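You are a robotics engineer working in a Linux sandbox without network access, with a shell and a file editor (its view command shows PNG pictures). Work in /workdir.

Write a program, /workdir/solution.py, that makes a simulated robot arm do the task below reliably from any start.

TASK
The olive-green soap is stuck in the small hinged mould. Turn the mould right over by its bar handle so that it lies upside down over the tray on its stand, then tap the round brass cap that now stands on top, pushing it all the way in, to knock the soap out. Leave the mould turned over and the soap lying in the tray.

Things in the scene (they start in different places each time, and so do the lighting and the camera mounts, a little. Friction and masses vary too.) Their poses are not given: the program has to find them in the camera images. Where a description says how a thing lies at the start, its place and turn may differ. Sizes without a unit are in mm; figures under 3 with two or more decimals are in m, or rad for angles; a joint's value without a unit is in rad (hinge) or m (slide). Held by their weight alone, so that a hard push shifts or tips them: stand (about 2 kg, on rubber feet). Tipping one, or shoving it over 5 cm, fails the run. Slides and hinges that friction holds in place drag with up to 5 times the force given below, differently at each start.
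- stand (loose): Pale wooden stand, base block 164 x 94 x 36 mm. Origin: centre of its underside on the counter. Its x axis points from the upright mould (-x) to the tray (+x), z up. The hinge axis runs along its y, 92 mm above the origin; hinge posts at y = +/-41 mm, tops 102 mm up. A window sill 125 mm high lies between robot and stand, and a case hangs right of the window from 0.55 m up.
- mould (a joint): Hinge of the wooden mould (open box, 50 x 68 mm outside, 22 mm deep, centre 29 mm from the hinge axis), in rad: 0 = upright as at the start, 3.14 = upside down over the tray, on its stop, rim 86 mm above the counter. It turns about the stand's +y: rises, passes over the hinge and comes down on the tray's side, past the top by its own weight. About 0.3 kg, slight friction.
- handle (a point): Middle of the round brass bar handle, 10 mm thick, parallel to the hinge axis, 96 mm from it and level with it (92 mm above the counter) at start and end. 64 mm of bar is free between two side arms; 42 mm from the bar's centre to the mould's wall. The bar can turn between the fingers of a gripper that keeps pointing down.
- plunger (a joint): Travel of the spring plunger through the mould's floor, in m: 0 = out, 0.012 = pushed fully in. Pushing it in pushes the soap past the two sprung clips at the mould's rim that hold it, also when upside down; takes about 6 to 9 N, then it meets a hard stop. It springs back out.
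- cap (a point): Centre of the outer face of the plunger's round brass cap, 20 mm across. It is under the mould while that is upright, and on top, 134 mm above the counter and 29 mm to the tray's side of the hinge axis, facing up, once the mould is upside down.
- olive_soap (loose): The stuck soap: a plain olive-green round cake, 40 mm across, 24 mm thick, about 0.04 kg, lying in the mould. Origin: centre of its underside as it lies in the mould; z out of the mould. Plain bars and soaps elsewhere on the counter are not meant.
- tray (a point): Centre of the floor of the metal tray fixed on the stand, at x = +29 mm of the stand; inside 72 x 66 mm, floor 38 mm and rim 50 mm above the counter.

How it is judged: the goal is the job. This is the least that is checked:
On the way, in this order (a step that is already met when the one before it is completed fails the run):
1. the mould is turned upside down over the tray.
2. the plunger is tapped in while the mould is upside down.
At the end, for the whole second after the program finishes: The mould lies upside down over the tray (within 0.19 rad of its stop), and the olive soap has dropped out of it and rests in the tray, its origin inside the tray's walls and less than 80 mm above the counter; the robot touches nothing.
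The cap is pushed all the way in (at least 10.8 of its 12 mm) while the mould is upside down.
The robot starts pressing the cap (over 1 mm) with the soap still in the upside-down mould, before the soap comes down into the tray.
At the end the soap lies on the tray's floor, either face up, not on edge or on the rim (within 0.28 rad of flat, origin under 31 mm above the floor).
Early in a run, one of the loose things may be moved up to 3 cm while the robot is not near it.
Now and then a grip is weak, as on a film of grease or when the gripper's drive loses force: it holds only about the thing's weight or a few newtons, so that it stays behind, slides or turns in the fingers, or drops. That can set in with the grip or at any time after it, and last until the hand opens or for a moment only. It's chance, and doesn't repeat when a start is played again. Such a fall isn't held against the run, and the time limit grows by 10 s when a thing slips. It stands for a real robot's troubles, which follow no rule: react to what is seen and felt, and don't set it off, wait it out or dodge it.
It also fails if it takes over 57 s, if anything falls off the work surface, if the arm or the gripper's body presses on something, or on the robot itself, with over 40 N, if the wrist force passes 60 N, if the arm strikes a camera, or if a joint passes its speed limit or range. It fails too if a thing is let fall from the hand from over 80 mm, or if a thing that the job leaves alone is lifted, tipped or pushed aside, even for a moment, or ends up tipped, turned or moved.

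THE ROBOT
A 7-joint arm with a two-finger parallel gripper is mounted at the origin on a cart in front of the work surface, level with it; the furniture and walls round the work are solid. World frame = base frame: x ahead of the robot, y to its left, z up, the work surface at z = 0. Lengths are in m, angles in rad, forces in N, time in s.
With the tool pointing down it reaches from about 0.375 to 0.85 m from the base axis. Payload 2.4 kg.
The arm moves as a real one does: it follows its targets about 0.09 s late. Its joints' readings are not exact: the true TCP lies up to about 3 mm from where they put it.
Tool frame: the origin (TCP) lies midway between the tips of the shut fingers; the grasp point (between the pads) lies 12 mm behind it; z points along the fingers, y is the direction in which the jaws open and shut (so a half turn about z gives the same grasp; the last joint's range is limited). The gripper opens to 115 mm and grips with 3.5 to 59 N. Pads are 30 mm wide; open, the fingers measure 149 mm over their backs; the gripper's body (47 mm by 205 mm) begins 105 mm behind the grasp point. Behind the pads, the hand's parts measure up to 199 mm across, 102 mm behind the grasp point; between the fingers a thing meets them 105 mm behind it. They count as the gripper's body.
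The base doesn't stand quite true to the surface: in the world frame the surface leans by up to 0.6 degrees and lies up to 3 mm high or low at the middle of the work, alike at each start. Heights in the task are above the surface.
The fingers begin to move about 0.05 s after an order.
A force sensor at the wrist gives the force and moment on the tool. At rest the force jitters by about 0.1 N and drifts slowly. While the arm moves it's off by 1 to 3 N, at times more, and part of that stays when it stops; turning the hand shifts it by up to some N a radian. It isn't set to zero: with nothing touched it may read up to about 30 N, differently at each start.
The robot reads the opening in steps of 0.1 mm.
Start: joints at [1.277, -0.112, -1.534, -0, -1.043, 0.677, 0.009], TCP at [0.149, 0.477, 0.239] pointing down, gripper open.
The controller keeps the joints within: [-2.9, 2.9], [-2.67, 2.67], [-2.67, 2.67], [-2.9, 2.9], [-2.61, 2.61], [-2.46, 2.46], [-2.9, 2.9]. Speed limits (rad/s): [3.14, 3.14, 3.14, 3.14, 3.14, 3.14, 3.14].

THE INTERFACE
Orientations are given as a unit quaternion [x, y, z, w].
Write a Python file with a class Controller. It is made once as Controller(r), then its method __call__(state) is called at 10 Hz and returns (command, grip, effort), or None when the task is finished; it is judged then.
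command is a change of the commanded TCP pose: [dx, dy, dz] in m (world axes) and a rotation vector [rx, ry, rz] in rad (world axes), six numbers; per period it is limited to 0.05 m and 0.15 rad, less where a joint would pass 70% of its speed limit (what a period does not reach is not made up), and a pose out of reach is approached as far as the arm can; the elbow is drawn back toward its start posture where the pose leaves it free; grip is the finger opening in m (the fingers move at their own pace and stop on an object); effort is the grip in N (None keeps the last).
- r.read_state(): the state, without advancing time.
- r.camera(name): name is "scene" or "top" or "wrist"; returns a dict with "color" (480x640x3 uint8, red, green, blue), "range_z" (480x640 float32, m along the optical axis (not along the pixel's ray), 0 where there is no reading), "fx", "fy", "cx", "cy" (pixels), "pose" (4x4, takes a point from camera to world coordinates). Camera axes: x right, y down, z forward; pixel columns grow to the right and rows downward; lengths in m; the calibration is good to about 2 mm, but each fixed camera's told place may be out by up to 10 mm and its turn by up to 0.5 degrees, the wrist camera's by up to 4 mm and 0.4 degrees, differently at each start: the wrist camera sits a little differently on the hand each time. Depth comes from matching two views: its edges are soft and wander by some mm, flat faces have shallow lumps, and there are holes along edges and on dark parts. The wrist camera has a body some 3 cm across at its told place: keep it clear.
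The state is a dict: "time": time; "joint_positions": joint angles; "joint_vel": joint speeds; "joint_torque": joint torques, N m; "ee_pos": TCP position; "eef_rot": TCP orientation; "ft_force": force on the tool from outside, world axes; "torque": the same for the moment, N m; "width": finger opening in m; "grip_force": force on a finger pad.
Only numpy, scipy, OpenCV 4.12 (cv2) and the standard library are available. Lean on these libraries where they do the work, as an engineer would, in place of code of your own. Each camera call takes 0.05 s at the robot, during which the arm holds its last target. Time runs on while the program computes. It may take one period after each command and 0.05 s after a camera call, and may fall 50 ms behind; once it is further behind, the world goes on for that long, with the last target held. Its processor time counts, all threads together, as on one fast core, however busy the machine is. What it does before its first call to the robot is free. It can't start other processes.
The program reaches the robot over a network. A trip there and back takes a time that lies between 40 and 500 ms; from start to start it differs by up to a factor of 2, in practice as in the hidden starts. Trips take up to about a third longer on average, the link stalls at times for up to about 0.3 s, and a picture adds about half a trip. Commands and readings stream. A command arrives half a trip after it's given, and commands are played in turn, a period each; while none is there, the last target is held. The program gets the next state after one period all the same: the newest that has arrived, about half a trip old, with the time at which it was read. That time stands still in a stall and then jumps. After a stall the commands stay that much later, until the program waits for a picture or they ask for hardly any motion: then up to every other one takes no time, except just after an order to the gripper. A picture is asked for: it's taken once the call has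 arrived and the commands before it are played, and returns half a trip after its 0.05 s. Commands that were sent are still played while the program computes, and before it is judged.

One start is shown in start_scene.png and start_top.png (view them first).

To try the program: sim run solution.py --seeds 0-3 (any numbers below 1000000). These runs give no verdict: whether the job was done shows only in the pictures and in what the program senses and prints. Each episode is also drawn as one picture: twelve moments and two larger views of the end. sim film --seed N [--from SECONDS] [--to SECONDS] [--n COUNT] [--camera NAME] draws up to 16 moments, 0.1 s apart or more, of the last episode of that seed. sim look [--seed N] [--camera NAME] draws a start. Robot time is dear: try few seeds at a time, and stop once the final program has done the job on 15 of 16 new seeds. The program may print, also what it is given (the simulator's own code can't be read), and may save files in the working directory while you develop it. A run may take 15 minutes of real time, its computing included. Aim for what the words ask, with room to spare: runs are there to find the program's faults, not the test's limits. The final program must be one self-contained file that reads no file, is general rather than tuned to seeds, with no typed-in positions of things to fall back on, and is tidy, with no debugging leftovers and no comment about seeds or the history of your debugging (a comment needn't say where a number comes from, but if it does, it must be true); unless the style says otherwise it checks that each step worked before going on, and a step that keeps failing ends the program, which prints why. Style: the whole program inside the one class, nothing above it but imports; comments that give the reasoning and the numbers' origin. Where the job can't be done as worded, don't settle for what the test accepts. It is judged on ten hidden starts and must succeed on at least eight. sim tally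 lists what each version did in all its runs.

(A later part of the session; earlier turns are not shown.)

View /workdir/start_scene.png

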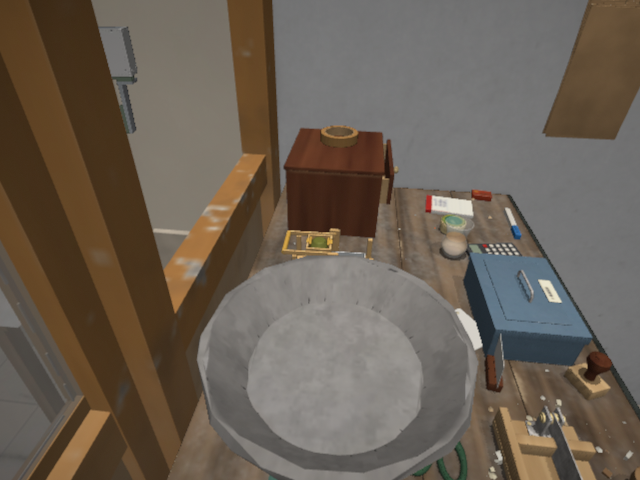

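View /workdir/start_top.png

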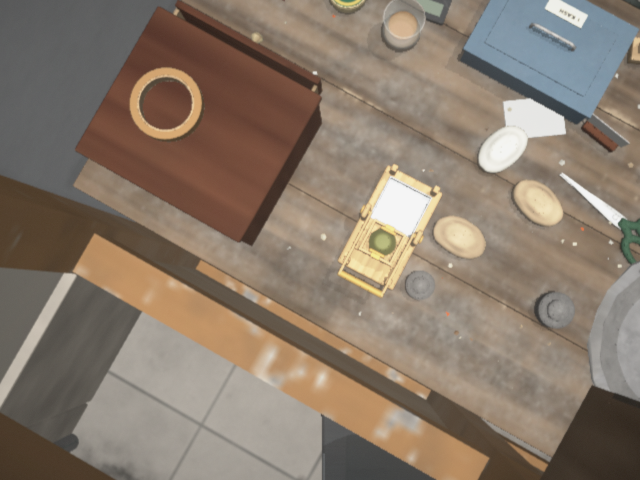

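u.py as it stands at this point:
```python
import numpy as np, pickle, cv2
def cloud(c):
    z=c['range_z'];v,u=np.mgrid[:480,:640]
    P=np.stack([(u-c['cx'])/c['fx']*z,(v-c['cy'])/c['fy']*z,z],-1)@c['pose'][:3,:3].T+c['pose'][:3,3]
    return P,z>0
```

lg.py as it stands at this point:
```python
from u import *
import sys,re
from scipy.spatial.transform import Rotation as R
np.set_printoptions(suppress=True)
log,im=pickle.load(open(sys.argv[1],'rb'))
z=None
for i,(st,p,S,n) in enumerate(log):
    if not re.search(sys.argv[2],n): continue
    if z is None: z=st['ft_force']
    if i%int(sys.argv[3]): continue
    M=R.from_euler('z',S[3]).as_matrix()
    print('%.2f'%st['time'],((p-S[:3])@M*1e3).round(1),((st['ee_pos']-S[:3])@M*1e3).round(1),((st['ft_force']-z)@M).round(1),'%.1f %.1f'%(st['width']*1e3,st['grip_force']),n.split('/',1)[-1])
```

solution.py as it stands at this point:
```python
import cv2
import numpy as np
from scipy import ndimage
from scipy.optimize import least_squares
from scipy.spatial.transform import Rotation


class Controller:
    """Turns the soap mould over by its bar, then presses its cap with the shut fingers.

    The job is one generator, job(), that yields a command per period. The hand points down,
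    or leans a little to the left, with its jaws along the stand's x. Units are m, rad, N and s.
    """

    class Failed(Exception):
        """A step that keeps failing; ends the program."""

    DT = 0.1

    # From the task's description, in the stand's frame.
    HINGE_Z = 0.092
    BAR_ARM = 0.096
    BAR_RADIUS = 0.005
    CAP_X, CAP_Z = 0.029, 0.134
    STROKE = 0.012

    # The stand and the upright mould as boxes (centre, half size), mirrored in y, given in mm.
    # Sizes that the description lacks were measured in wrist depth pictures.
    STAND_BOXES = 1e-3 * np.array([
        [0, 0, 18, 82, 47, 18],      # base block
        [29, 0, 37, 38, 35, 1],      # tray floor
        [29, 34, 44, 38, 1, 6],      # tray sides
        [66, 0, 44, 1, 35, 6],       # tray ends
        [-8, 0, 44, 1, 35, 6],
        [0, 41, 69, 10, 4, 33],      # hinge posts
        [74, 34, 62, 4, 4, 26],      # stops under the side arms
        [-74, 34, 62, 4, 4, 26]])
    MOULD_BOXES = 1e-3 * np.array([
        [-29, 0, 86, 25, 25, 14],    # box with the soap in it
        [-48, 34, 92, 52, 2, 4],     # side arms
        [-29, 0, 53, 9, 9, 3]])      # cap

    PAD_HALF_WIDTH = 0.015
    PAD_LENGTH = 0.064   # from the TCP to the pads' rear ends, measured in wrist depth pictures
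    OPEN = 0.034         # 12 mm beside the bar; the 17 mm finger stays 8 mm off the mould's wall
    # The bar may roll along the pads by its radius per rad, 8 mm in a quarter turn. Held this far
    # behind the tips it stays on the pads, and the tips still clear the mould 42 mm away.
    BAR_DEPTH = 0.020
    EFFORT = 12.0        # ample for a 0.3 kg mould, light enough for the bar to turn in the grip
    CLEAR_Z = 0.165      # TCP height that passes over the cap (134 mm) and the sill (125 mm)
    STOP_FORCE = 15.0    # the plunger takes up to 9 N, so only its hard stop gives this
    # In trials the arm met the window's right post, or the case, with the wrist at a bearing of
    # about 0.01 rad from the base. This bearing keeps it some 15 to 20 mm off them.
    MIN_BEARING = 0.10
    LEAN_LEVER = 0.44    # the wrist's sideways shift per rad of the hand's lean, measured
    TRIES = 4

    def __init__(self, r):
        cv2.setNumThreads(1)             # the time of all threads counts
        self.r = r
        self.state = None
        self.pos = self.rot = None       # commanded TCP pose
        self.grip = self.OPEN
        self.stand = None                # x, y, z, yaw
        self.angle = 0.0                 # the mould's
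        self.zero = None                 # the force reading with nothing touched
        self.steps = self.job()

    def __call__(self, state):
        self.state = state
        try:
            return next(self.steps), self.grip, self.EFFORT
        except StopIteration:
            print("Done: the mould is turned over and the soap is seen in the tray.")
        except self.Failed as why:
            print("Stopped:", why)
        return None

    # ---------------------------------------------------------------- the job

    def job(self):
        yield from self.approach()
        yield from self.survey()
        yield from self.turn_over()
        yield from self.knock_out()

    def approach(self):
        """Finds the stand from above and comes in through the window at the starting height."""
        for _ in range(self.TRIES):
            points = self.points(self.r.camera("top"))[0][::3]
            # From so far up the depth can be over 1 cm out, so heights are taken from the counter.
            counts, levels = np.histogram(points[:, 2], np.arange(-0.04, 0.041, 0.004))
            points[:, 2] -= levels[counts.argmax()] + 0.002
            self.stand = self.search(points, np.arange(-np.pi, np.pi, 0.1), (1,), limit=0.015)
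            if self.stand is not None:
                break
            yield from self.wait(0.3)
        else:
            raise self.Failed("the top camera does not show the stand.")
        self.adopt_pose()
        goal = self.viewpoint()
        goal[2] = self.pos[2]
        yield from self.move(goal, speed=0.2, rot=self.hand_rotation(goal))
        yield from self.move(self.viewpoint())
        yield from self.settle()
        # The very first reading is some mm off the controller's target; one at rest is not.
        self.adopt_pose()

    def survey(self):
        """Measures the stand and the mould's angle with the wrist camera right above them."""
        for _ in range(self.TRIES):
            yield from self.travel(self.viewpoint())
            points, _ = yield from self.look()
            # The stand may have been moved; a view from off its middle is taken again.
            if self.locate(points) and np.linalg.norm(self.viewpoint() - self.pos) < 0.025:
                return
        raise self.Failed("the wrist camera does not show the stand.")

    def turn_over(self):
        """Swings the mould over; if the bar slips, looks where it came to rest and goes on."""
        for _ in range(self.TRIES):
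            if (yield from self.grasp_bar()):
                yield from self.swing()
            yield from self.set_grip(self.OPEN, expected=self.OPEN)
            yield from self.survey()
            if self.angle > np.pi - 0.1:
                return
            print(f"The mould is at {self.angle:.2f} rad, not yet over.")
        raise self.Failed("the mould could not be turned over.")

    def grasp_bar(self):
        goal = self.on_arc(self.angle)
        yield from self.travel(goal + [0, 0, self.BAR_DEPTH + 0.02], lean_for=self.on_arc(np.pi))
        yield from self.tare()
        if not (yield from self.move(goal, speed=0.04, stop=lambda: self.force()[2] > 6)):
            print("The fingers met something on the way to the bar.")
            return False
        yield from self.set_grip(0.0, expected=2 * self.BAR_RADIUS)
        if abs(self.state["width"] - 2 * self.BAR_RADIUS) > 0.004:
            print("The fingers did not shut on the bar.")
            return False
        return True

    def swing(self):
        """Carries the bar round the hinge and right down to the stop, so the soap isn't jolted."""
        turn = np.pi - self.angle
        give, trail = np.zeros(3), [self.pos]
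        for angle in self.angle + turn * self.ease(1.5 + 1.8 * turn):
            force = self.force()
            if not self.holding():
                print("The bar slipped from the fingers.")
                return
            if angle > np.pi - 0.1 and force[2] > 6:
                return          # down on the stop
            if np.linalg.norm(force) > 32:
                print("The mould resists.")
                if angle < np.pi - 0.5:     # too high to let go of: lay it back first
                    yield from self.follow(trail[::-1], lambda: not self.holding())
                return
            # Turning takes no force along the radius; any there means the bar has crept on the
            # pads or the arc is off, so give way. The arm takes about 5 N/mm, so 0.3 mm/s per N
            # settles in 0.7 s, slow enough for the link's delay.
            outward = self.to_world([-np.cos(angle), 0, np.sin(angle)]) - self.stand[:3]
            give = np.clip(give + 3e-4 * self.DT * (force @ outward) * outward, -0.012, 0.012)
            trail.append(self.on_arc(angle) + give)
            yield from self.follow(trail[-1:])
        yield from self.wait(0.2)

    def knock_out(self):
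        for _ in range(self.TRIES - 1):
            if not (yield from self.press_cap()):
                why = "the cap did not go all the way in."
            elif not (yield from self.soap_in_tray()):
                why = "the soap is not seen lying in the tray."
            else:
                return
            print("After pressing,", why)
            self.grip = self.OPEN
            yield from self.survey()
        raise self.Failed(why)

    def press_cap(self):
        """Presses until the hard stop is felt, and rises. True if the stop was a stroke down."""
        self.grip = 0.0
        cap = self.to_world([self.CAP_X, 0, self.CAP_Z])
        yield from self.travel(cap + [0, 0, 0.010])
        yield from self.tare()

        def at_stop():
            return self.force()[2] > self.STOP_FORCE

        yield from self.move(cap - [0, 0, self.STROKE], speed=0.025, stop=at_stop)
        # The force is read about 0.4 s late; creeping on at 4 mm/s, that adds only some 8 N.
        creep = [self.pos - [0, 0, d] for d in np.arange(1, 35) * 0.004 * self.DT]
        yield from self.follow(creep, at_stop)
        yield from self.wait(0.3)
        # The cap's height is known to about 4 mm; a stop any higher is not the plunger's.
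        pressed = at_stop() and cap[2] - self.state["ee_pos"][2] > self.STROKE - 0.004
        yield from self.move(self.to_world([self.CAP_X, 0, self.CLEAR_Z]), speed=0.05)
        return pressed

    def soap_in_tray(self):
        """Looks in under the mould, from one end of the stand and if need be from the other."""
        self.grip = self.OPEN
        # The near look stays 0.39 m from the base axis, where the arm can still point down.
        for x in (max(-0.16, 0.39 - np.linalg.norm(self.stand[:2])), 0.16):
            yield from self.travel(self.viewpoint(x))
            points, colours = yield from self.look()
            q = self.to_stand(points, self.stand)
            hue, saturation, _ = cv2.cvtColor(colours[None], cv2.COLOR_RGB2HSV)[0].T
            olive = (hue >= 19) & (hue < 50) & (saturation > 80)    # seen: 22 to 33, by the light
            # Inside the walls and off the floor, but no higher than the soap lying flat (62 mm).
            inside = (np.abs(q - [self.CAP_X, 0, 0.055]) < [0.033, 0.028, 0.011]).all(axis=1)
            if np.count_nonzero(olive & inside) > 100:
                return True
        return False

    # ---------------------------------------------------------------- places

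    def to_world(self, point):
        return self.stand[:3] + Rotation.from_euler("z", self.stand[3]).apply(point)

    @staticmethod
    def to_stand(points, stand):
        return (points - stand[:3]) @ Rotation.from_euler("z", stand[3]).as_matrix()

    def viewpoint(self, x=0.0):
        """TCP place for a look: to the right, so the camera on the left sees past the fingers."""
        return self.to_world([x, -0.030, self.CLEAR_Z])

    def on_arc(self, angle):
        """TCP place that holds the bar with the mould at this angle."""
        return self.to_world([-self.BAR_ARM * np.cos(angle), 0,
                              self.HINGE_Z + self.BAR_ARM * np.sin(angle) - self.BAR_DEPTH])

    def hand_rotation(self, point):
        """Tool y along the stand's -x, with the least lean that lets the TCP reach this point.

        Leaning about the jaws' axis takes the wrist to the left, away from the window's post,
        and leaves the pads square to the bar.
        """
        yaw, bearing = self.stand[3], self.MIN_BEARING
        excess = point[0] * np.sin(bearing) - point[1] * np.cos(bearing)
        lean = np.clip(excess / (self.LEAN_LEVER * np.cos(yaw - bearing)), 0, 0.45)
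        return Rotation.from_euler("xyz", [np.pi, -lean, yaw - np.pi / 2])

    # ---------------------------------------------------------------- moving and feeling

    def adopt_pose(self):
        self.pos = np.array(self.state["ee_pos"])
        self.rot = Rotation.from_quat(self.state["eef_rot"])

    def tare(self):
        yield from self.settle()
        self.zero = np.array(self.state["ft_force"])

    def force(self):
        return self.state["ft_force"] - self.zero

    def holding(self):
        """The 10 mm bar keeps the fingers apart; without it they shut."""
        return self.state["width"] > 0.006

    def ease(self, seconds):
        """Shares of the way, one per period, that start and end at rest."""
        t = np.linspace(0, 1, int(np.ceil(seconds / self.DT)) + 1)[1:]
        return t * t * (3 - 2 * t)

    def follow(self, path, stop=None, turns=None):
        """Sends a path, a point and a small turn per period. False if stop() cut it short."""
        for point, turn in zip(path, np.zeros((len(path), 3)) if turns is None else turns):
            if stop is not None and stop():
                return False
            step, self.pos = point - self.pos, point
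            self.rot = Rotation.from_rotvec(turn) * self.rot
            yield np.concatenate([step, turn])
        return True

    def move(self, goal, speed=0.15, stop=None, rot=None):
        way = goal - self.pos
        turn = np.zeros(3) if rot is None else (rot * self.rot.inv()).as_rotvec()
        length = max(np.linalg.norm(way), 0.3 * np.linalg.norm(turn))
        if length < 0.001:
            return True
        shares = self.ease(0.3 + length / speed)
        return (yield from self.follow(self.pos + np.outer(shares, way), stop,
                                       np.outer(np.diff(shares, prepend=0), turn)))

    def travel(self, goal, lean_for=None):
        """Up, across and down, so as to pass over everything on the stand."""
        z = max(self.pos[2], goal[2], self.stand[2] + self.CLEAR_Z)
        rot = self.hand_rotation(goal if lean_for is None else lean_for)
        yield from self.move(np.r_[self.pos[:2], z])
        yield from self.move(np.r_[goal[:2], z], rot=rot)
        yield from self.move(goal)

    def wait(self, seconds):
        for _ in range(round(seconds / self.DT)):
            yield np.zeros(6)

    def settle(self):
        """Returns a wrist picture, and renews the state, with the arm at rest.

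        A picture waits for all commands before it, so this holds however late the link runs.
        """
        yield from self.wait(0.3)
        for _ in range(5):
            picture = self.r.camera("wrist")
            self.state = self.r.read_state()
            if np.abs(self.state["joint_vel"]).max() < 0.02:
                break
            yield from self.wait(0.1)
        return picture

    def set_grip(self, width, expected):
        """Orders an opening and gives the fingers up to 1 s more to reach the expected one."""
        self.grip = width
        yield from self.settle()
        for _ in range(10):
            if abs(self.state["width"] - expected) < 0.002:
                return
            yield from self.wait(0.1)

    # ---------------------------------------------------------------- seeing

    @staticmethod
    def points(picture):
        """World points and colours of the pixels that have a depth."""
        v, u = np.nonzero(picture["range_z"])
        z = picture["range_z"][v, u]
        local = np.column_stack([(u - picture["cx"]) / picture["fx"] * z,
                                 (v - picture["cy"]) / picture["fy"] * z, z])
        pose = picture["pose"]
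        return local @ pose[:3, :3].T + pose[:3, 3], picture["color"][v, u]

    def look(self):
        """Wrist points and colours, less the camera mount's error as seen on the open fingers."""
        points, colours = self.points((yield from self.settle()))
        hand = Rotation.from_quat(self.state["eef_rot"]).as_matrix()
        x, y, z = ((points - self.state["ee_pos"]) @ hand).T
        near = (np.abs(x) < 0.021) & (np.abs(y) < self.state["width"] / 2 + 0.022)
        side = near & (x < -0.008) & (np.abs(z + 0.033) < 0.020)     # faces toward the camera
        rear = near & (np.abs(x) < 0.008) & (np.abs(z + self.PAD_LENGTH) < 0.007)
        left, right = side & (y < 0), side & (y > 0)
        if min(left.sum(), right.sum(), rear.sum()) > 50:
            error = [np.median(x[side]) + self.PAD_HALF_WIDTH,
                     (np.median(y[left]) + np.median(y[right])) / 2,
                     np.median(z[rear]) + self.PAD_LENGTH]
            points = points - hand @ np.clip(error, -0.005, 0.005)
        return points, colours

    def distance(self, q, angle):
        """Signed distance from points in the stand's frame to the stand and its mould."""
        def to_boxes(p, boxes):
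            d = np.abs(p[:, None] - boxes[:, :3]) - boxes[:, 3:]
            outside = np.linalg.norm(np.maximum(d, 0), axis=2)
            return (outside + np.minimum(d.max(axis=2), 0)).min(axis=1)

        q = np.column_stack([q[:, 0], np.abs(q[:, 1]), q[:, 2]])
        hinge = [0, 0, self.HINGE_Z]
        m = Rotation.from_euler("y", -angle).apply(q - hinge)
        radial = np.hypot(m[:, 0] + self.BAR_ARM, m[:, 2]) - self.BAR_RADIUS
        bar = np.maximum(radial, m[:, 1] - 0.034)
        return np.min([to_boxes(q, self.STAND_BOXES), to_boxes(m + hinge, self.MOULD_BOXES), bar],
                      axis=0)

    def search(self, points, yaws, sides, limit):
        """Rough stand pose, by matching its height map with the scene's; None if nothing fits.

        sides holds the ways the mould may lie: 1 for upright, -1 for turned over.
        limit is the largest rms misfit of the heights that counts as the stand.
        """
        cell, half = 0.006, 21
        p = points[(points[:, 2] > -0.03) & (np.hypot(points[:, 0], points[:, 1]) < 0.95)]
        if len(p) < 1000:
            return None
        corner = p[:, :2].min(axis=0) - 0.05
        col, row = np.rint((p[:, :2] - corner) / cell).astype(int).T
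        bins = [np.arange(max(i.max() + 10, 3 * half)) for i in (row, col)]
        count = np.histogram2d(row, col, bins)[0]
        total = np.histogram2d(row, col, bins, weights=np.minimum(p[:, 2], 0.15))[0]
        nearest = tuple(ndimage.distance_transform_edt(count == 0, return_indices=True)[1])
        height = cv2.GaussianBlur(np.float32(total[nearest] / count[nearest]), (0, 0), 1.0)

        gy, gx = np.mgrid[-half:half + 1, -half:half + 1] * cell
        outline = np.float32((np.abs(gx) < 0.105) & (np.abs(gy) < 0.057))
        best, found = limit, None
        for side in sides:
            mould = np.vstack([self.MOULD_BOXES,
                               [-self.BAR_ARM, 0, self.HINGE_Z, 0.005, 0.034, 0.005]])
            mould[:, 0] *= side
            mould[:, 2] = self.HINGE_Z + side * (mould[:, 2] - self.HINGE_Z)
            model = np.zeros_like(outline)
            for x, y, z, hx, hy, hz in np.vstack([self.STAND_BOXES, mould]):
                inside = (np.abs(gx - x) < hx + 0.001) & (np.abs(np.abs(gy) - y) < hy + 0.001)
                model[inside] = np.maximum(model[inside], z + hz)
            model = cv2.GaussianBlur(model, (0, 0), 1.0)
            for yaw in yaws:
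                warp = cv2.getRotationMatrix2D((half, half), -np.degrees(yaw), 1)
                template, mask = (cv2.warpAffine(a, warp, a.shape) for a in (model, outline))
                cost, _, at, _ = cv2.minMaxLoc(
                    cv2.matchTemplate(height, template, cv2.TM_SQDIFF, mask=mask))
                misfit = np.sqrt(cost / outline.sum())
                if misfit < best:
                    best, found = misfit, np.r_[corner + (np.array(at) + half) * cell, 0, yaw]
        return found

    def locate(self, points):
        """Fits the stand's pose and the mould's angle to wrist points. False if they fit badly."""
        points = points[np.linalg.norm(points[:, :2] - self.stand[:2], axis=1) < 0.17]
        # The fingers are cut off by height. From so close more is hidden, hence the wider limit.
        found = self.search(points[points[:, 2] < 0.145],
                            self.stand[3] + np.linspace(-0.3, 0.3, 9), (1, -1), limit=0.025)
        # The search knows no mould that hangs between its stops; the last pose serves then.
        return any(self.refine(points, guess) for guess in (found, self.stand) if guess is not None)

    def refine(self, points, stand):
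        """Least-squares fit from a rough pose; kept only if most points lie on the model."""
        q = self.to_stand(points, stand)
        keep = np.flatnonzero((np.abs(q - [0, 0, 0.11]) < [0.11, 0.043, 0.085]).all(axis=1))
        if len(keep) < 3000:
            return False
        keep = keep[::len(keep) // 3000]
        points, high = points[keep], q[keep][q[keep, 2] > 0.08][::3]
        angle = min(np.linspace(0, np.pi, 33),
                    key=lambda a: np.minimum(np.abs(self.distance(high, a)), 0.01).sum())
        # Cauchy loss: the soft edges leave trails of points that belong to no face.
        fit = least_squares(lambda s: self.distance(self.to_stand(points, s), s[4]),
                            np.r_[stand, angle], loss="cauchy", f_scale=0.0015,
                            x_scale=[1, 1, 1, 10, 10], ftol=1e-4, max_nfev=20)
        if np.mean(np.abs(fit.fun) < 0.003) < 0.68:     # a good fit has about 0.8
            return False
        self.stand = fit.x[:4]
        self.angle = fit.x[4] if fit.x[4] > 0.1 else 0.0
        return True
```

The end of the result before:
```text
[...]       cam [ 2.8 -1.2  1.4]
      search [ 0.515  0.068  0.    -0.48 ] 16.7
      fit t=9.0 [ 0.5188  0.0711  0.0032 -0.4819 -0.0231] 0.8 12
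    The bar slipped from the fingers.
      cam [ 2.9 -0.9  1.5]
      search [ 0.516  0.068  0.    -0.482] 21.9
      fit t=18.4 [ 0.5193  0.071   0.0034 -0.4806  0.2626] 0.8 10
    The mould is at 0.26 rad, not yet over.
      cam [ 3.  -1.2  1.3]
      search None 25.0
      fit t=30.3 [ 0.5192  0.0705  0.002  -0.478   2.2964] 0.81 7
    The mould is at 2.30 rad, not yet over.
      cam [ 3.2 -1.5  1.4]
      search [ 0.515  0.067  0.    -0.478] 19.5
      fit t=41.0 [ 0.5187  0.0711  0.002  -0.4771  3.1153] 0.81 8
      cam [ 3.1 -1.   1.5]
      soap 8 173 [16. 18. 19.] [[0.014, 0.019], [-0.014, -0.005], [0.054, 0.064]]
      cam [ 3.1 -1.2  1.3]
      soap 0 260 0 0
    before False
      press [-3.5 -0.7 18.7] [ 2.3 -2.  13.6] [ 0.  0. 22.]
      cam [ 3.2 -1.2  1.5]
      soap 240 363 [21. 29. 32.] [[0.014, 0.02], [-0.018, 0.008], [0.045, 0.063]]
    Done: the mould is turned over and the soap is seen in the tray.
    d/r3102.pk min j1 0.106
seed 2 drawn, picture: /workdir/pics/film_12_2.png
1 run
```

```bash
cd /workdir; python3 -c "
from u import *
log,im=pickle.load(open('d/r3102.pk','rb'))
for n,c,st in im[1:]:
  l=[l for l in log if l[0]['time']<st['time'] and 'settle' in l[3]][-1]
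  print(round(st['time'],1),l[1].round(3),((st['ee_pos']-l[1])*1e3).round(1),st['joint_positions'].round(2),l[3])
"; python3 lg.py d/r3102.pk 'knock_out' 2 | head -60
```

```text
5.4 [0.511 0.044 0.165] [1.4 5.6 7.7] [ 0.11 -0.05 -1.61 -0.   -0.99  0.6  -1.02] approach/approach/settle/wait
6.9 [0.54  0.072 0.165] [ 0.5 -0.   1. ] [ 0.14  0.03 -1.54 -0.   -0.95  0.61 -1.14] survey/look/settle/wait
9.0 [0.505 0.045 0.168] [0.6 0.4 1.1] [ 0.11 -0.07 -1.63 -0.01 -1.    0.59 -0.98] survey/look/settle/wait
11.9 [0.434 0.116 0.115] [0.6 0.1 0.8] [ 0.34 -0.13 -1.79 -0.06 -1.02  0.52 -0.75] turn_over/grasp_bar/tare/settle/wait
13.7 [0.434 0.116 0.075] [-0.5  0.7  0.7] [ 0.34 -0.1  -1.84 -0.06 -0.99  0.48 -0.74] turn_over/grasp_bar/set_grip/settle/wait
16.5 [0.456 0.104 0.141] [ 0.6 -0.4  0.9] [ 0.3  -0.1  -1.71 -0.07 -1.02  0.57 -0.79] turn_over/set_grip/settle/wait
18.4 [0.505 0.045 0.168] [0.1 0.  0.7] [ 0.11 -0.07 -1.63 -0.01 -0.99  0.59 -0.98] turn_over/survey/look/settle/wait
20.9 [0.437 0.114 0.14 ] [-0.  -0.1  0.6] [ 0.33 -0.14 -1.75 -0.06 -1.04  0.56 -0.76] turn_over/grasp_bar/tare/settle/wait
22.8 [0.437 0.114 0.1  ] [-0.6  0.7  0.6] [ 0.33 -0.11 -1.81 -0.06 -1.01  0.51 -0.75] turn_over/grasp_bar/set_grip/settle/wait
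28.5 [0.587 0.035 0.163] [0.2 1.3 6.8] [ 0.13  0.2  -1.37 -0.08 -0.91  0.71 -0.96] turn_over/set_grip/settle/wait
30.3 [0.505 0.044 0.168] [-2.1  1.6  6.1] [ 0.11 -0.07 -1.62 -0.01 -1.    0.6  -0.98] turn_over/survey/look/settle/wait
32.7 [0.576 0.041 0.186] [-2.6  1.5  4.6] [ 0.14  0.16 -1.37 -0.08 -0.93  0.73 -0.95] turn_over/grasp_bar/tare/settle/wait
34.6 [0.576 0.041 0.146] [-0.9  1.1  5.3] [ 0.14  0.18 -1.43 -0.08 -0.91  0.68 -0.95] turn_over/grasp_bar/set_grip/settle/wait
38.5 [0.607 0.025 0.076] [2.2 2.3 5.4] [ 0.11  0.31 -1.42 -0.08 -0.84  0.62 -0.97] turn_over/set_grip/settle/wait
41.0 [0.505 0.044 0.167] [-2.3  1.4  5.5] [ 0.11 -0.07 -1.62 -0.02 -1.    0.59 -0.98] turn_over/survey/look/settle/wait
43.0 [0.386 0.106 0.167] [-2.1  1.7  5.2] [ 0.28 -0.39 -1.88 -0.   -1.14  0.51 -0.81] knock_out/soap_in_tray/look/settle/wait
46.0 [ 0.647 -0.029  0.167] [-2.8  1.7  4.2] [ 0.12  0.45 -1.1  -0.21 -0.85  0.88 -1.  ] knock_out/soap_in_tray/look/settle/wait
48.3 [0.544 0.058 0.146] [-2.4  1.1  5.1] [ 0.12  0.04 -1.56 -0.   -0.94  0.59 -0.98] knock_out/knock_out/press_cap/tare/settle/wait
55.7 [0.386 0.106 0.167] [-2.1  1.5  5.3] [ 0.28 -0.39 -1.88 -0.   -1.14  0.51 -0.81] knock_out/knock_out/soap_in_tray/look/settle/wait
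40.74 [ -2.  -30.3 165. ] [ -1.8 -30.7 170.6] [0. 0. 0.] 34.0 0.0 soap_in_tray/travel/move/follow
41.55 [-20.3 -30.2 165. ] [ -2.5 -29.9 169.6] [ 1.6 -1.   0.6] 34.0 0.0 soap_in_tray/travel/move/follow
41.75 [-49.8 -30.2 165. ] [-13.5 -30.1 168.4] [ 0.1  0.5 -0.5] 34.0 0.0 soap_in_tray/travel/move/follow
41.95 [-83.1 -30.1 165. ] [-38.7 -29.7 170.2] [ 1.   0.7 -0.1] 34.0 0.0 soap_in_tray/travel/move/follow
42.15 [-112.6  -30.   165. ] [-71.1 -29.5 170.7] [ 0.5 -0.5 -1.1] 34.0 0.0 soap_in_tray/travel/move/follow
42.35 [-130.9  -30.   165. ] [-103.1  -29.3  171.2] [ 1.2 -0.9  0.3] 34.0 0.0 soap_in_tray/travel/move/follow
42.55 [-133.6  -30.   165. ] [-127.2  -29.2  171.3] [-0.1 -0.4  0.4] 34.0 0.0 soap_in_tray/look/settle/wait
42.75 [-133.6  -30.   165. ] [-136.2  -29.4  170.5] [-0.7  0.1 -0.4] 34.0 0.0 soap_in_tray/look/settle/wait
43.25 [-127.3  -30.   165. ] [-136.1  -29.5  170.3] [ 0.  -0.3 -0. ] 34.0 0.0 soap_in_tray/travel/move/follow
43.47 [-110.  -30.  165.] [-136.4  -29.6  168.7] [-0.5  0.2  0.2] 34.0 0.0 soap_in_tray/travel/move/follow
43.67 [-84. -30. 165.] [-121.3  -28.7  169.1] [-0.4  0.3  0.1] 34.0 0.0 soap_in_tray/travel/move/follow
43.80 [-51.7 -30.  165. ] [-106.9  -29.2  169.2] [ 0.1  1.9 -0.2] 34.0 0.0 soap_in_tray/travel/move/follow
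44.06 [-15.3 -30.  165. ] [-88. -30. 168.] [-0.7 -0.4 -0. ] 34.0 0.0 soap_in_tray/travel/move/follow
44.27 [ 22.8 -30.  165. ] [-63.3 -29.  171.1] [-0.9  0.6  0.9] 34.0 0.0 soap_in_tray/travel/move/follow
44.47 [ 60.3 -30.  165. ] [-28.3 -29.4 169.7] [-0.   0.4 -0.3] 34.0 0.0 soap_in_tray/travel/move/follow
44.67 [ 95. -30. 165.] [  9.4 -29.5 169.1] [-0.1 -0.4 -1. ] 34.0 0.0 soap_in_tray/travel/move/follow
44.85 [124.4 -30.  165. ] [ 44.1 -29.5 168.4] [-0.5 -0.1 -0.1] 34.0 0.0 soap_in_tray/travel/move/follow
45.07 [146.3 -30.  165. ] [ 82.6 -29.6 167.6] [-0.6  0.1 -0.7] 34.0 0.0 soap_in_tray/travel/move/follow
45.25 [158.4 -30.  165. ] [111.1 -29.6 166.9] [-1.  -1.4  0.1] 34.0 0.0 soap_in_tray/travel/move/follow
45.46 [160. -30. 165.] [136.5 -29.7 166.1] [-0.1  0.5 -0.2] 34.0 0.0 soap_in_tray/look/settle/wait
45.66 [160. -30. 165.] [151.9 -29.9 166.9] [ 0.4 -0.5 -0.2] 34.0 0.0 soap_in_tray/look/settle/wait
46.23 [150.3 -27.8 165. ] [156.8 -29.6 169.3] [ 0.  -0.1 -0.6] 34.0 0.0 knock_out/press_cap/travel/move/follow
46.42 [126.  -22.2 165. ] [155.8 -29.7 170.1] [ 0.3 -1.2  0.1] 21.6 0.0 knock_out/press_cap/travel/move/follow
46.62 [ 94.5 -15.  165. ] [136.4 -25.1 170.8] [ 1.8 -1.4 -0.9] 1.1 0.0 knock_out/press_cap/travel/move/follow
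46.83 [ 63.   -7.8 165. ] [107.6 -18.9 172.1] [-1.7 -1.6 -0.4] 0.5 0.0 knock_out/press_cap/travel/move/follow
47.03 [ 38.7  -2.2 165. ] [ 75.5 -11.7 172.9] [1.  1.4 0.7] 0.5 0.0 knock_out/press_cap/travel/move/follow
47.23 [ 29.   0. 165.] [ 48.3  -5.4 173.7] [-0.9  0.2 -1.8] 0.5 0.0 knock_out/press_cap/travel/move/follow
47.43 [ 29.    0.  157.6] [ 30.2  -0.9 173.3] [-0.8 -1.   0. ] 0.5 0.0 knock_out/press_cap/travel/move/follow
47.63 [ 29.    0.  146.2] [ 27.   -0.3 168.5] [-0.2 -0.6 -0.2] 0.5 0.0 knock_out/press_cap/travel/move/follow
47.83 [ 29.   0. 144.] [ 26.   -0.6 157.5] [ 0.5 -1.   0.3] 0.5 0.0 knock_out/press_cap/tare/settle/wait
48.03 [ 29.   0. 144.] [ 25.7  -0.6 148.8] [ 0.4 -0.1 -0.5] 0.5 0.0 knock_out/press_cap/tare/settle/wait
48.42 [ 29.    0.  142.4] [ 26.2  -0.3 148.9] [ 0.2  0.1 -0.2] 0.5 0.0 knock_out/press_cap/move/follow
48.62 [ 29.    0.  138.3] [ 26.8   0.1 148.6] [-0.2  0.3 -0.3] 0.5 0.0 knock_out/press_cap/move/follow
48.83 [ 29.   0. 133.] [ 26.5   0.1 145. ] [-0.3  0.  -0.1] 0.5 0.0 knock_out/press_cap/move/follow
49.02 [ 29.    0.  127.7] [ 26.5   0.2 141. ] [0.1 0.4 0.6] 0.5 0.0 knock_out/press_cap/move/follow
49.23 [ 29.    0.  123.6] [ 26.1   0.2 135.1] [-0.1 -0.2 -0.3] 0.5 0.0 knock_out/press_cap/move/follow
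49.41 [ 29.   0. 122.] [ 27.    0.4 131.1] [ 1.7 -1.1  1.6] 0.5 0.9 knock_out/press_cap/move/follow
49.62 [ 29.    0.  121.2] [ 27.3   0.4 127.9] [ 2.2 -1.1  2.4] 0.5 1.2 knock_out/press_cap/follow
49.81 [ 29.    0.  120.4] [ 27.2   0.3 127. ] [ 2.4 -0.8  2.2] 0.5 1.2 knock_out/press_cap/follow
50.02 [ 29.    0.  119.6] [ 26.2   0.5 125.8] [ 2.4 -1.   1.7] 0.5 0.9 knock_out/press_cap/follow
50.23 [ 29.    0.  118.8] [ 25.7   0.5 124.8] [1.8 0.  1.6] 0.5 0.8 knock_out/press_cap/follow
50.42 [ 29.   0. 118.] [ 25.8   0.5 124.1] [1.4 0.1 1.5] 0.5 0.8 knock_out/press_cap/follow
50.62 [ 29.    0.  117.2] [ 25.8   0.5 123.3] [ 1.1 -0.2  1.7] 0.5 0.9 knock_out/press_cap/follow
50.82 [ 29.    0.  116.4] [ 25.8   0.6 122.6] [ 1.2 -0.2  1.5] 0.5 0.9 knock_out/press_cap/follow
51.02 [ 29.    0.  115.6] [ 25.8   0.6 121.7] [ 1.1 -0.3  1.8] 0.5 0.9 knock_out/press_cap/follow
51.23 [ 29.    0.  114.8] [ 25.8   0.6 121.2] [ 0.5 -0.3  3.1] 0.5 1.6 knock_out/press_cap/follow
51.42 [ 29.   0. 114.] [ 25.9   0.6 121. ] [-0.1 -0.9  7.2] 0.5 3.6 knock_out/press_cap/follow
51.62 [ 29.    0.  113.2] [ 26.    0.6 120.8] [-0.8 -1.1 10.2] 0.5 5.0 knock_out/press_cap/follow
51.82 [ 29.    0.  112.4] [ 26.    0.7 120.7] [-1.5 -1.3 12.9] 0.5 6.5 knock_out/press_cap/follow
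52.01 [ 29.   0. 112.] [ 26.1   0.7 120.6] [-2.  -1.7 15.8] 0.5 7.9 knock_out/press_cap/wait
52.22 [ 29.   0. 112.] [ 26.1   0.7 120.4] [-2.7 -2.  18.7] 0.5 9.3 knock_out/press_cap/wait
52.42 [ 29.    0.  114.9] [ 26.1   0.7 120.4] [-2.6 -2.1 18.6] 0.5 9.3 knock_out/press_cap/move/follow
52.62 [ 29.    0.  122.5] [ 26.1   0.7 120.4] [-2.5 -2.  18.7] 0.5 9.3 knock_out/press_cap/move/follow
52.82 [ 29.    0.  132.9] [ 26.    0.7 120.7] [-1.8 -1.9 13.7] 0.5 6.8 knock_out/press_cap/move/follow
53.02 [ 29.    0.  144.1] [ 25.3   0.4 125.2] [ 3.1  1.  -0.1] 0.5 0.7 knock_out/press_cap/move/follow
53.23 [ 29.    0.  154.5] [ 24.7   0.1 141. ] [-0.3 -0.1 -0.1] 0.5 0.0 knock_out/press_cap/move/follow
53.42 [ 29.    0.  162.1] [ 25.6   0.7 154. ] [0.6 1.  0.4] 0.5 0.0 knock_out/press_cap/move/follow
53.62 [ 29.   0. 165.] [ 25.8   0.8 163.6] [-1.2  0.7 -0.4] 0.5 0.0 knock_out/press_cap/move/follow
53.83 [ 21.1  -1.5 165. ] [ 25.9   0.9 169.1] [ 0.1  0.4 -0.1] 0.5 0.0 knock_out/soap_in_tray/travel/move/follow
54.02 [  0.5  -5.3 165. ] [ 25.    0.3 171.8] [0.9 0.8 0. ] 12.0 0.0 knock_out/soap_in_tray/travel/move/follow
```

```bash
cd /workdir; python3 - <<'E'
s=open('solution.py').read()
def rep(a,b):
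    global s
    assert s.count(a)==1,a
    s=s.replace(a,b)
rep('''        yield from self.move(self.viewpoint())
        yield from self.settle()
        # The very first reading is some mm off the controller's target; one at rest is not.
        self.adopt_pose()
''','')
rep('''    def adopt_pose(self):
''','''    def adopt_pose(self):
        """Commands are only changes, so their sum is set right whenever the hand rests free."""
''')
rep('''        self.zero = np.array''','''        self.adopt_pose()
        self.zero = np.array''')
rep('''        hand = Rotation.from_quat(self.state["eef_rot"]).as_matrix()
        x, y, z = ((points - self.state["ee_pos"]) @ hand).T''','''        self.adopt_pose()
        hand = self.rot.as_matrix()
        x, y, z = ((points - self.pos) @ hand).T''')
rep("        turn = np.pi - self.angle\n","        # The hinge's friction can hold the mould short of its stop, so aim some 6 mm past it.\n        turn = np.pi + 0.06 - self.angle\n")
rep("if angle > np.pi - 0.1 and force","if angle > np.pi - 0.03 and force")
rep('''        for _ in range(self.TRIES - 1):
            if not (yield from self.press_cap()):''','''        for attempt in range(self.TRIES - 1):
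            if attempt:
                self.grip = self.OPEN
                yield from self.survey()
            if not (yield from self.press_cap()):''')
rep('''why)
            self.grip = self.OPEN
            yield from self.survey()
''','''why)
''')
open('solution.py','w').write(s)
E
python3 mkdev.py; cat solution.py; sim run dev.py --seeds 7-10 | grep -v -e '  cam' -e drawn
```

```text
import cv2
import numpy as np
from scipy import ndimage
from scipy.optimize import least_squares
from scipy.spatial.transform import Rotation


class Controller:
    """Turns the soap mould over by its bar, then presses its cap with the shut fingers.

    The job is one generator, job(), that yields a command per period. The hand points down,
    or leans a little to the left, with its jaws along the stand's x. Units are m, rad, N and s.
    """

    class Failed(Exception):
        """A step that keeps failing; ends the program."""

    DT = 0.1

    # From the task's description, in the stand's frame.
    HINGE_Z = 0.092
    BAR_ARM = 0.096
    BAR_RADIUS = 0.005
    CAP_X, CAP_Z = 0.029, 0.134
    STROKE = 0.012

    # The stand and the upright mould as boxes (centre, half size), mirrored in y, given in mm.
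    # Sizes that the description lacks were measured in wrist depth pictures.
    STAND_BOXES = 1e-3 * np.array([
        [0, 0, 18, 82, 47, 18],      # base block
        [29, 0, 37, 38, 35, 1],      # tray floor
        [29, 34, 44, 38, 1, 6],      # tray sides
        [66, 0, 44, 1, 35, 6],       # tray ends
        [-8, 0, 44, 1, 35, 6],
        [0, 41, 69, 10, 4, 33],      # hinge posts
        [74, 34, 62, 4, 4, 26],      # stops under the side arms
        [-74, 34, 62, 4, 4, 26]])
    MOULD_BOXES = 1e-3 * np.array([
        [-29, 0, 86, 25, 25, 14],    # box with the soap in it
        [-48, 34, 92, 52, 2, 4],     # side arms
        [-29, 0, 53, 9, 9, 3]])      # cap

    PAD_HALF_WIDTH = 0.015
    PAD_LENGTH = 0.064   # from the TCP to the pads' rear ends, measured in wrist depth pictures
    OPEN = 0.034         # 12 mm beside the bar; the 17 mm finger stays 8 mm off the mould's wall
    # The bar may roll along the pads by its radius per rad, 8 mm in a quarter turn. Held this far
    # behind the tips it stays on the pads, and the tips still clear the mould 42 mm away.
    BAR_DEPTH = 0.020
    EFFORT = 12.0        # ample for a 0.3 kg mould, light enough for the bar to turn in the grip
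    CLEAR_Z = 0.165      # TCP height that passes over the cap (134 mm) and the sill (125 mm)
    STOP_FORCE = 15.0    # the plunger takes up to 9 N, so only its hard stop gives this
    # In trials the arm met the window's right post, or the case, with the wrist at a bearing of
    # about 0.01 rad from the base. This bearing keeps it some 15 to 20 mm off them.
    MIN_BEARING = 0.10
    LEAN_LEVER = 0.44    # the wrist's sideways shift per rad of the hand's lean, measured
    TRIES = 4

    def __init__(self, r):
        cv2.setNumThreads(1)             # the time of all threads counts
        self.r = r
        self.state = None
        self.pos = self.rot = None       # commanded TCP pose
        self.grip = self.OPEN
        self.stand = None                # x, y, z, yaw
        self.angle = 0.0                 # the mould's
        self.zero = None                 # the force reading with nothing touched
        self.steps = self.job()

    def __call__(self, state):
        self.state = state
        try:
            return next(self.steps), self.grip, self.EFFORT
        except StopIteration:
            print("Done: the mould is turned over and the soap is seen in the tray.")
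        except self.Failed as why:
            print("Stopped:", why)
        return None

    # ---------------------------------------------------------------- the job

    def job(self):
        yield from self.approach()
        yield from self.survey()
        yield from self.turn_over()
        yield from self.knock_out()

    def approach(self):
        """Finds the stand from above and comes in through the window at the starting height."""
        for _ in range(self.TRIES):
            points = self.points(self.r.camera("top"))[0][::3]
            # From so far up the depth can be over 1 cm out, so heights are taken from the counter.
            counts, levels = np.histogram(points[:, 2], np.arange(-0.04, 0.041, 0.004))
            points[:, 2] -= levels[counts.argmax()] + 0.002
            self.stand = self.search(points, np.arange(-np.pi, np.pi, 0.1), (1,), limit=0.015)
            if self.stand is not None:
                break
            yield from self.wait(0.3)
        else:
            raise self.Failed("the top camera does not show the stand.")
        self.adopt_pose()
        goal = self.viewpoint()
        goal[2] = self.pos[2]
        yield from self.move(goal, speed=0.2, rot=self.hand_rotation(goal))

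    def survey(self):
        """Measures the stand and the mould's angle with the wrist camera right above them."""
        for _ in range(self.TRIES):
            yield from self.travel(self.viewpoint())
            points, _ = yield from self.look()
            # The stand may have been moved; a view from off its middle is taken again.
            if self.locate(points) and np.linalg.norm(self.viewpoint() - self.pos) < 0.025:
                return
        raise self.Failed("the wrist camera does not show the stand.")

    def turn_over(self):
        """Swings the mould over; if the bar slips, looks where it came to rest and goes on."""
        for _ in range(self.TRIES):
            if (yield from self.grasp_bar()):
                yield from self.swing()
            yield from self.set_grip(self.OPEN, expected=self.OPEN)
            yield from self.survey()
            if self.angle > np.pi - 0.1:
                return
            print(f"The mould is at {self.angle:.2f} rad, not yet over.")
        raise self.Failed("the mould could not be turned over.")

    def grasp_bar(self):
        goal = self.on_arc(self.angle)
        yield from self.travel(goal + [0, 0, self.BAR_DEPTH + 0.02], lean_for=self.on_arc(np.pi))
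        yield from self.tare()
        if not (yield from self.move(goal, speed=0.04, stop=lambda: self.force()[2] > 6)):
            print("The fingers met something on the way to the bar.")
            return False
        yield from self.set_grip(0.0, expected=2 * self.BAR_RADIUS)
        if abs(self.state["width"] - 2 * self.BAR_RADIUS) > 0.004:
            print("The fingers did not shut on the bar.")
            return False
        return True

    def swing(self):
        """Carries the bar round the hinge and right down to the stop, so the soap isn't jolted."""
        # The hinge's friction can hold the mould short of its stop, so aim some 6 mm past it.
        turn = np.pi + 0.06 - self.angle
        give, trail = np.zeros(3), [self.pos]
        for angle in self.angle + turn * self.ease(1.5 + 1.8 * turn):
            force = self.force()
            if not self.holding():
                print("The bar slipped from the fingers.")
                return
            if angle > np.pi - 0.03 and force[2] > 6:
                return          # down on the stop
            if np.linalg.norm(force) > 32:
                print("The mould resists.")
                if angle < np.pi - 0.5:     # too high to let go of: lay it back first
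                    yield from self.follow(trail[::-1], lambda: not self.holding())
                return
            # Turning takes no force along the radius; any there means the bar has crept on the
            # pads or the arc is off, so give way. The arm takes about 5 N/mm, so 0.3 mm/s per N
            # settles in 0.7 s, slow enough for the link's delay.
            outward = self.to_world([-np.cos(angle), 0, np.sin(angle)]) - self.stand[:3]
            give = np.clip(give + 3e-4 * self.DT * (force @ outward) * outward, -0.012, 0.012)
            trail.append(self.on_arc(angle) + give)
            yield from self.follow(trail[-1:])
        yield from self.wait(0.2)

    def knock_out(self):
        for attempt in range(self.TRIES - 1):
            if attempt:
                self.grip = self.OPEN
                yield from self.survey()
            if not (yield from self.press_cap()):
                why = "the cap did not go all the way in."
            elif not (yield from self.soap_in_tray()):
                why = "the soap is not seen lying in the tray."
            else:
                return
            print("After pressing,", why)
        raise self.Failed(why)

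    def press_cap(self):
        """Presses until the hard stop is felt, and rises. True if the stop was a stroke down."""
        self.grip = 0.0
        cap = self.to_world([self.CAP_X, 0, self.CAP_Z])
        yield from self.travel(cap + [0, 0, 0.010])
        yield from self.tare()

        def at_stop():
            return self.force()[2] > self.STOP_FORCE

        yield from self.move(cap - [0, 0, self.STROKE], speed=0.025, stop=at_stop)
        # The force is read about 0.4 s late; creeping on at 4 mm/s, that adds only some 8 N.
        creep = [self.pos - [0, 0, d] for d in np.arange(1, 35) * 0.004 * self.DT]
        yield from self.follow(creep, at_stop)
        yield from self.wait(0.3)
        # The cap's height is known to about 4 mm; a stop any higher is not the plunger's.
        pressed = at_stop() and cap[2] - self.state["ee_pos"][2] > self.STROKE - 0.004
        yield from self.move(self.to_world([self.CAP_X, 0, self.CLEAR_Z]), speed=0.05)
        return pressed

    def soap_in_tray(self):
        """Looks in under the mould, from one end of the stand and if need be from the other."""
        self.grip = self.OPEN
        # The near look stays 0.39 m from the base axis, where the arm can still point down.
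        for x in (max(-0.16, 0.39 - np.linalg.norm(self.stand[:2])), 0.16):
            yield from self.travel(self.viewpoint(x))
            points, colours = yield from self.look()
            q = self.to_stand(points, self.stand)
            hue, saturation, _ = cv2.cvtColor(colours[None], cv2.COLOR_RGB2HSV)[0].T
            olive = (hue >= 19) & (hue < 50) & (saturation > 80)    # seen: 22 to 33, by the light
            # Inside the walls and off the floor, but no higher than the soap lying flat (62 mm).
            inside = (np.abs(q - [self.CAP_X, 0, 0.055]) < [0.033, 0.028, 0.011]).all(axis=1)
            if np.count_nonzero(olive & inside) > 100:
                return True
        return False

    # ---------------------------------------------------------------- places

    def to_world(self, point):
        return self.stand[:3] + Rotation.from_euler("z", self.stand[3]).apply(point)

    @staticmethod
    def to_stand(points, stand):
        return (points - stand[:3]) @ Rotation.from_euler("z", stand[3]).as_matrix()

    def viewpoint(self, x=0.0):
        """TCP place for a look: to the right, so the camera on the left sees past the fingers."""
        return self.to_world([x, -0.030, self.CLEAR_Z])

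    def on_arc(self, angle):
        """TCP place that holds the bar with the mould at this angle."""
        return self.to_world([-self.BAR_ARM * np.cos(angle), 0,
                              self.HINGE_Z + self.BAR_ARM * np.sin(angle) - self.BAR_DEPTH])

    def hand_rotation(self, point):
        """Tool y along the stand's -x, with the least lean that lets the TCP reach this point.

        Leaning about the jaws' axis takes the wrist to the left, away from the window's post,
        and leaves the pads square to the bar.
        """
        yaw, bearing = self.stand[3], self.MIN_BEARING
        excess = point[0] * np.sin(bearing) - point[1] * np.cos(bearing)
        lean = np.clip(excess / (self.LEAN_LEVER * np.cos(yaw - bearing)), 0, 0.45)
        return Rotation.from_euler("xyz", [np.pi, -lean, yaw - np.pi / 2])

    # ---------------------------------------------------------------- moving and feeling

    def adopt_pose(self):
        """Commands are only changes, so their sum is set right whenever the hand rests free."""
        self.pos = np.array(self.state["ee_pos"])
        self.rot = Rotation.from_quat(self.state["eef_rot"])

    def tare(self):
        yield from self.settle()
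        self.adopt_pose()
        self.zero = np.array(self.state["ft_force"])

    def force(self):
        return self.state["ft_force"] - self.zero

    def holding(self):
        """The 10 mm bar keeps the fingers apart; without it they shut."""
        return self.state["width"] > 0.006

    def ease(self, seconds):
        """Shares of the way, one per period, that start and end at rest."""
        t = np.linspace(0, 1, int(np.ceil(seconds / self.DT)) + 1)[1:]
        return t * t * (3 - 2 * t)

    def follow(self, path, stop=None, turns=None):
        """Sends a path, a point and a small turn per period. False if stop() cut it short."""
        for point, turn in zip(path, np.zeros((len(path), 3)) if turns is None else turns):
            if stop is not None and stop():
                return False
            step, self.pos = point - self.pos, point
            self.rot = Rotation.from_rotvec(turn) * self.rot
            yield np.concatenate([step, turn])
        return True

    def move(self, goal, speed=0.15, stop=None, rot=None):
        way = goal - self.pos
        turn = np.zeros(3) if rot is None else (rot * self.rot.inv()).as_rotvec()
        length = max(np.linalg.norm(way), 0.3 * np.linalg.norm(turn))
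        if length < 0.001:
            return True
        shares = self.ease(0.3 + length / speed)
        return (yield from self.follow(self.pos + np.outer(shares, way), stop,
                                       np.outer(np.diff(shares, prepend=0), turn)))

    def travel(self, goal, lean_for=None):
        """Up, across and down, so as to pass over everything on the stand."""
        z = max(self.pos[2], goal[2], self.stand[2] + self.CLEAR_Z)
        rot = self.hand_rotation(goal if lean_for is None else lean_for)
        yield from self.move(np.r_[self.pos[:2], z])
        yield from self.move(np.r_[goal[:2], z], rot=rot)
        yield from self.move(goal)

    def wait(self, seconds):
        for _ in range(round(seconds / self.DT)):
            yield np.zeros(6)

    def settle(self):
        """Returns a wrist picture, and renews the state, with the arm at rest.

        A picture waits for all commands before it, so this holds however late the link runs.
        """
        yield from self.wait(0.3)
        for _ in range(5):
            picture = self.r.camera("wrist")
            self.state = self.r.read_state()
            if np.abs(self.state["joint_vel"]).max() < 0.02:
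                break
            yield from self.wait(0.1)
        return picture

    def set_grip(self, width, expected):
        """Orders an opening and gives the fingers up to 1 s more to reach the expected one."""
        self.grip = width
        yield from self.settle()
        for _ in range(10):
            if abs(self.state["width"] - expected) < 0.002:
                return
            yield from self.wait(0.1)

    # ---------------------------------------------------------------- seeing

    @staticmethod
    def points(picture):
        """World points and colours of the pixels that have a depth."""
        v, u = np.nonzero(picture["range_z"])
        z = picture["range_z"][v, u]
        local = np.column_stack([(u - picture["cx"]) / picture["fx"] * z,
                                 (v - picture["cy"]) / picture["fy"] * z, z])
        pose = picture["pose"]
        return local @ pose[:3, :3].T + pose[:3, 3], picture["color"][v, u]

    def look(self):
        """Wrist points and colours, less the camera mount's error as seen on the open fingers."""
        points, colours = self.points((yield from self.settle()))
        self.adopt_pose()
        hand = self.rot.as_matrix()
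        x, y, z = ((points - self.pos) @ hand).T
        near = (np.abs(x) < 0.021) & (np.abs(y) < self.state["width"] / 2 + 0.022)
        side = near & (x < -0.008) & (np.abs(z + 0.033) < 0.020)     # faces toward the camera
        rear = near & (np.abs(x) < 0.008) & (np.abs(z + self.PAD_LENGTH) < 0.007)
        left, right = side & (y < 0), side & (y > 0)
        if min(left.sum(), right.sum(), rear.sum()) > 50:
            error = [np.median(x[side]) + self.PAD_HALF_WIDTH,
                     (np.median(y[left]) + np.median(y[right])) / 2,
                     np.median(z[rear]) + self.PAD_LENGTH]
            points = points - hand @ np.clip(error, -0.005, 0.005)
        return points, colours

    def distance(self, q, angle):
        """Signed distance from points in the stand's frame to the stand and its mould."""
        def to_boxes(p, boxes):
            d = np.abs(p[:, None] - boxes[:, :3]) - boxes[:, 3:]
            outside = np.linalg.norm(np.maximum(d, 0), axis=2)
            return (outside + np.minimum(d.max(axis=2), 0)).min(axis=1)

        q = np.column_stack([q[:, 0], np.abs(q[:, 1]), q[:, 2]])
        hinge = [0, 0, self.HINGE_Z]
        m = Rotation.from_euler("y", -angle).apply(q - hinge)
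        radial = np.hypot(m[:, 0] + self.BAR_ARM, m[:, 2]) - self.BAR_RADIUS
        bar = np.maximum(radial, m[:, 1] - 0.034)
        return np.min([to_boxes(q, self.STAND_BOXES), to_boxes(m + hinge, self.MOULD_BOXES), bar],
                      axis=0)

    def search(self, points, yaws, sides, limit):
        """Rough stand pose, by matching its height map with the scene's; None if nothing fits.

        sides holds the ways the mould may lie: 1 for upright, -1 for turned over.
        limit is the largest rms misfit of the heights that counts as the stand.
        """
        cell, half = 0.006, 21
        p = points[(points[:, 2] > -0.03) & (np.hypot(points[:, 0], points[:, 1]) < 0.95)]
        if len(p) < 1000:
            return None
        corner = p[:, :2].min(axis=0) - 0.05
        col, row = np.rint((p[:, :2] - corner) / cell).astype(int).T
        bins = [np.arange(max(i.max() + 10, 3 * half)) for i in (row, col)]
        count = np.histogram2d(row, col, bins)[0]
        total = np.histogram2d(row, col, bins, weights=np.minimum(p[:, 2], 0.15))[0]
        nearest = tuple(ndimage.distance_transform_edt(count == 0, return_indices=True)[1])
        height = cv2.GaussianBlur(np.float32(total[nearest] / count[nearest]), (0, 0), 1.0)

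        gy, gx = np.mgrid[-half:half + 1, -half:half + 1] * cell
        outline = np.float32((np.abs(gx) < 0.105) & (np.abs(gy) < 0.057))
        best, found = limit, None
        for side in sides:
            mould = np.vstack([self.MOULD_BOXES,
                               [-self.BAR_ARM, 0, self.HINGE_Z, 0.005, 0.034, 0.005]])
            mould[:, 0] *= side
            mould[:, 2] = self.HINGE_Z + side * (mould[:, 2] - self.HINGE_Z)
            model = np.zeros_like(outline)
            for x, y, z, hx, hy, hz in np.vstack([self.STAND_BOXES, mould]):
                inside = (np.abs(gx - x) < hx + 0.001) & (np.abs(np.abs(gy) - y) < hy + 0.001)
                model[inside] = np.maximum(model[inside], z + hz)
            model = cv2.GaussianBlur(model, (0, 0), 1.0)
            for yaw in yaws:
                warp = cv2.getRotationMatrix2D((half, half), -np.degrees(yaw), 1)
                template, mask = (cv2.warpAffine(a, warp, a.shape) for a in (model, outline))
                cost, _, at, _ = cv2.minMaxLoc(
                    cv2.matchTemplate(height, template, cv2.TM_SQDIFF, mask=mask))
                misfit = np.sqrt(cost / outline.sum())
                if misfit < best:
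                    best, found = misfit, np.r_[corner + (np.array(at) + half) * cell, 0, yaw]
        return found

    def locate(self, points):
        """Fits the stand's pose and the mould's angle to wrist points. False if they fit badly."""
        points = points[np.linalg.norm(points[:, :2] - self.stand[:2], axis=1) < 0.17]
        # The fingers are cut off by height. From so close more is hidden, hence the wider limit.
        found = self.search(points[points[:, 2] < 0.145],
                            self.stand[3] + np.linspace(-0.3, 0.3, 9), (1, -1), limit=0.025)
        # The search knows no mould that hangs between its stops; the last pose serves then.
        return any(self.refine(points, guess) for guess in (found, self.stand) if guess is not None)

    def refine(self, points, stand):
        """Least-squares fit from a rough pose; kept only if most points lie on the model."""
        q = self.to_stand(points, stand)
        keep = np.flatnonzero((np.abs(q - [0, 0, 0.11]) < [0.11, 0.043, 0.085]).all(axis=1))
        if len(keep) < 3000:
            return False
        keep = keep[::len(keep) // 3000]
        points, high = points[keep], q[keep][q[keep, 2] > 0.08][::3]
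        angle = min(np.linspace(0, np.pi, 33),
                    key=lambda a: np.minimum(np.abs(self.distance(high, a)), 0.01).sum())
        # Cauchy loss: the soft edges leave trails of points that belong to no face.
        fit = least_squares(lambda s: self.distance(self.to_stand(points, s), s[4]),
                            np.r_[stand, angle], loss="cauchy", f_scale=0.0015,
                            x_scale=[1, 1, 1, 10, 10], ftol=1e-4, max_nfev=20)
        if np.mean(np.abs(fit.fun) < 0.003) < 0.68:     # a good fit has about 0.8
            return False
        self.stand = fit.x[:4]
        self.angle = fit.x[4] if fit.x[4] > 0.1 else 0.0
        return True
seed 7: ran (28.8 s, 1.48 s of it while the program computed)
  peaks (forces smoothed over 0.04 s; joint_speed as a share of its limit): {'wrist_N': 22.12, 'joint_speed': 0.19}
  printed:
      search [ 0.52   0.141  0.    -0.442] 7.5
      search [ 0.517  0.14   0.    -0.442] 15.8
      fit t=5.0 [ 0.5165  0.1454  0.0014 -0.4506 -0.0195] 0.81 9
      search [ 0.513  0.143  0.    -0.451] 19.6
      fit t=19.8 [ 0.5166  0.1455  0.0005 -0.4428  3.141 ] 0.79 6
      press [-3.4 -0.3 18. ] [-0.3  0.1 12.6] [ 0.  0. 16.]
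      soap 1318 1473 [28. 30. 31.] [[-0.003, 0.018], [-0.02, 0.013], [0.047, 0.064]]
    Done: the mould is turned over and the soap is seen in the tray.
    d/r22255.pk min j1 0.177
seed 8: ran (32.94 s, 1.81 s of it while the program computed)
  peaks (forces smoothed over 0.04 s; joint_speed as a share of its limit): {'wrist_N': 19.59, 'joint_speed': 0.21}
  printed:
      search [ 0.494  0.11   0.    -0.342] 9.9
      search [ 0.49   0.116  0.    -0.342] 16.3
      fit t=5.3 [ 0.4939  0.1204  0.0025 -0.328  -0.0254] 0.81 15
      search [ 0.496  0.117  0.    -0.328] 21.1
      fit t=20.9 [ 0.4942  0.1203  0.0014 -0.3251  3.1445] 0.81 7
      press [-3.8  0.6 19. ] [-0.  -0.1 13.4] [ 0.   0.  16.8]
      soap 89 230 [16.2 27.  29. ] [[0.012, 0.018], [-0.002, 0.015], [0.045, 0.065]]
      soap 589 735 [26. 28. 29.] [[0.034, 0.052], [-0.008, 0.023], [0.047, 0.064]]
    Done: the mould is turned over and the soap is seen in the tray.
    d/r1691.pk min j1 0.110
seed 9: ran (29.52 s, 1.36 s of it while the program computed)
  peaks (forces smoothed over 0.04 s; joint_speed as a share of its limit): {'wrist_N': 18.74, 'joint_speed': 0.19}
  printed:
      search [ 0.577  0.119  0.    -0.342] 8.0
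      search [ 0.561  0.116  0.    -0.342] 18.1
      fit t=5.2 [ 0.5604  0.1222  0.0037 -0.3238 -0.0204] 0.8 12
      search [ 0.557  0.115  0.    -0.324] 21.5
      fit t=19.7 [ 0.5602  0.1215  0.002  -0.3206  3.147 ] 0.81 8
      press [-4.2 -0.7 18.5] [-0.1  0.3 13.8] [ 0.   0.  17.6]
      soap 724 876 [21. 23. 24.] [[0.008, 0.023], [-0.019, 0.013], [0.046, 0.063]]
    Done: the mould is turned over and the soap is seen in the tray.
    d/r41333.pk min j1 0.146
seed 10: ran (29.85 s, 1.52 s of it while the program computed)
  peaks (forces smoothed over 0.04 s; joint_speed as a share of its limit): {'wrist_N': 26.61, 'joint_speed': 0.19}
  printed:
      search [ 0.542  0.154  0.    -0.442] 8.2
      search [ 0.535  0.152  0.    -0.442] 16.1
      fit t=5.2 [ 0.5382  0.1542  0.0025 -0.4679 -0.0166] 0.81 10
      search [ 0.537  0.151  0.    -0.468] 19.7
      fit t=20.1 [ 0.5377  0.154   0.0017 -0.4619  3.1574] 0.8 6
      press [-4.1  0.5 18.3] [-0.1  0.  13.7] [ 0.   0.  17.2]
      soap 568 658 [28. 29. 31.] [[0.011, 0.021], [-0.01, 0.02], [0.045, 0.063]]
    Done: the mould is turned over and the soap is seen in the tray.
    d/r26813.pk min j1 0.181
4 run
```

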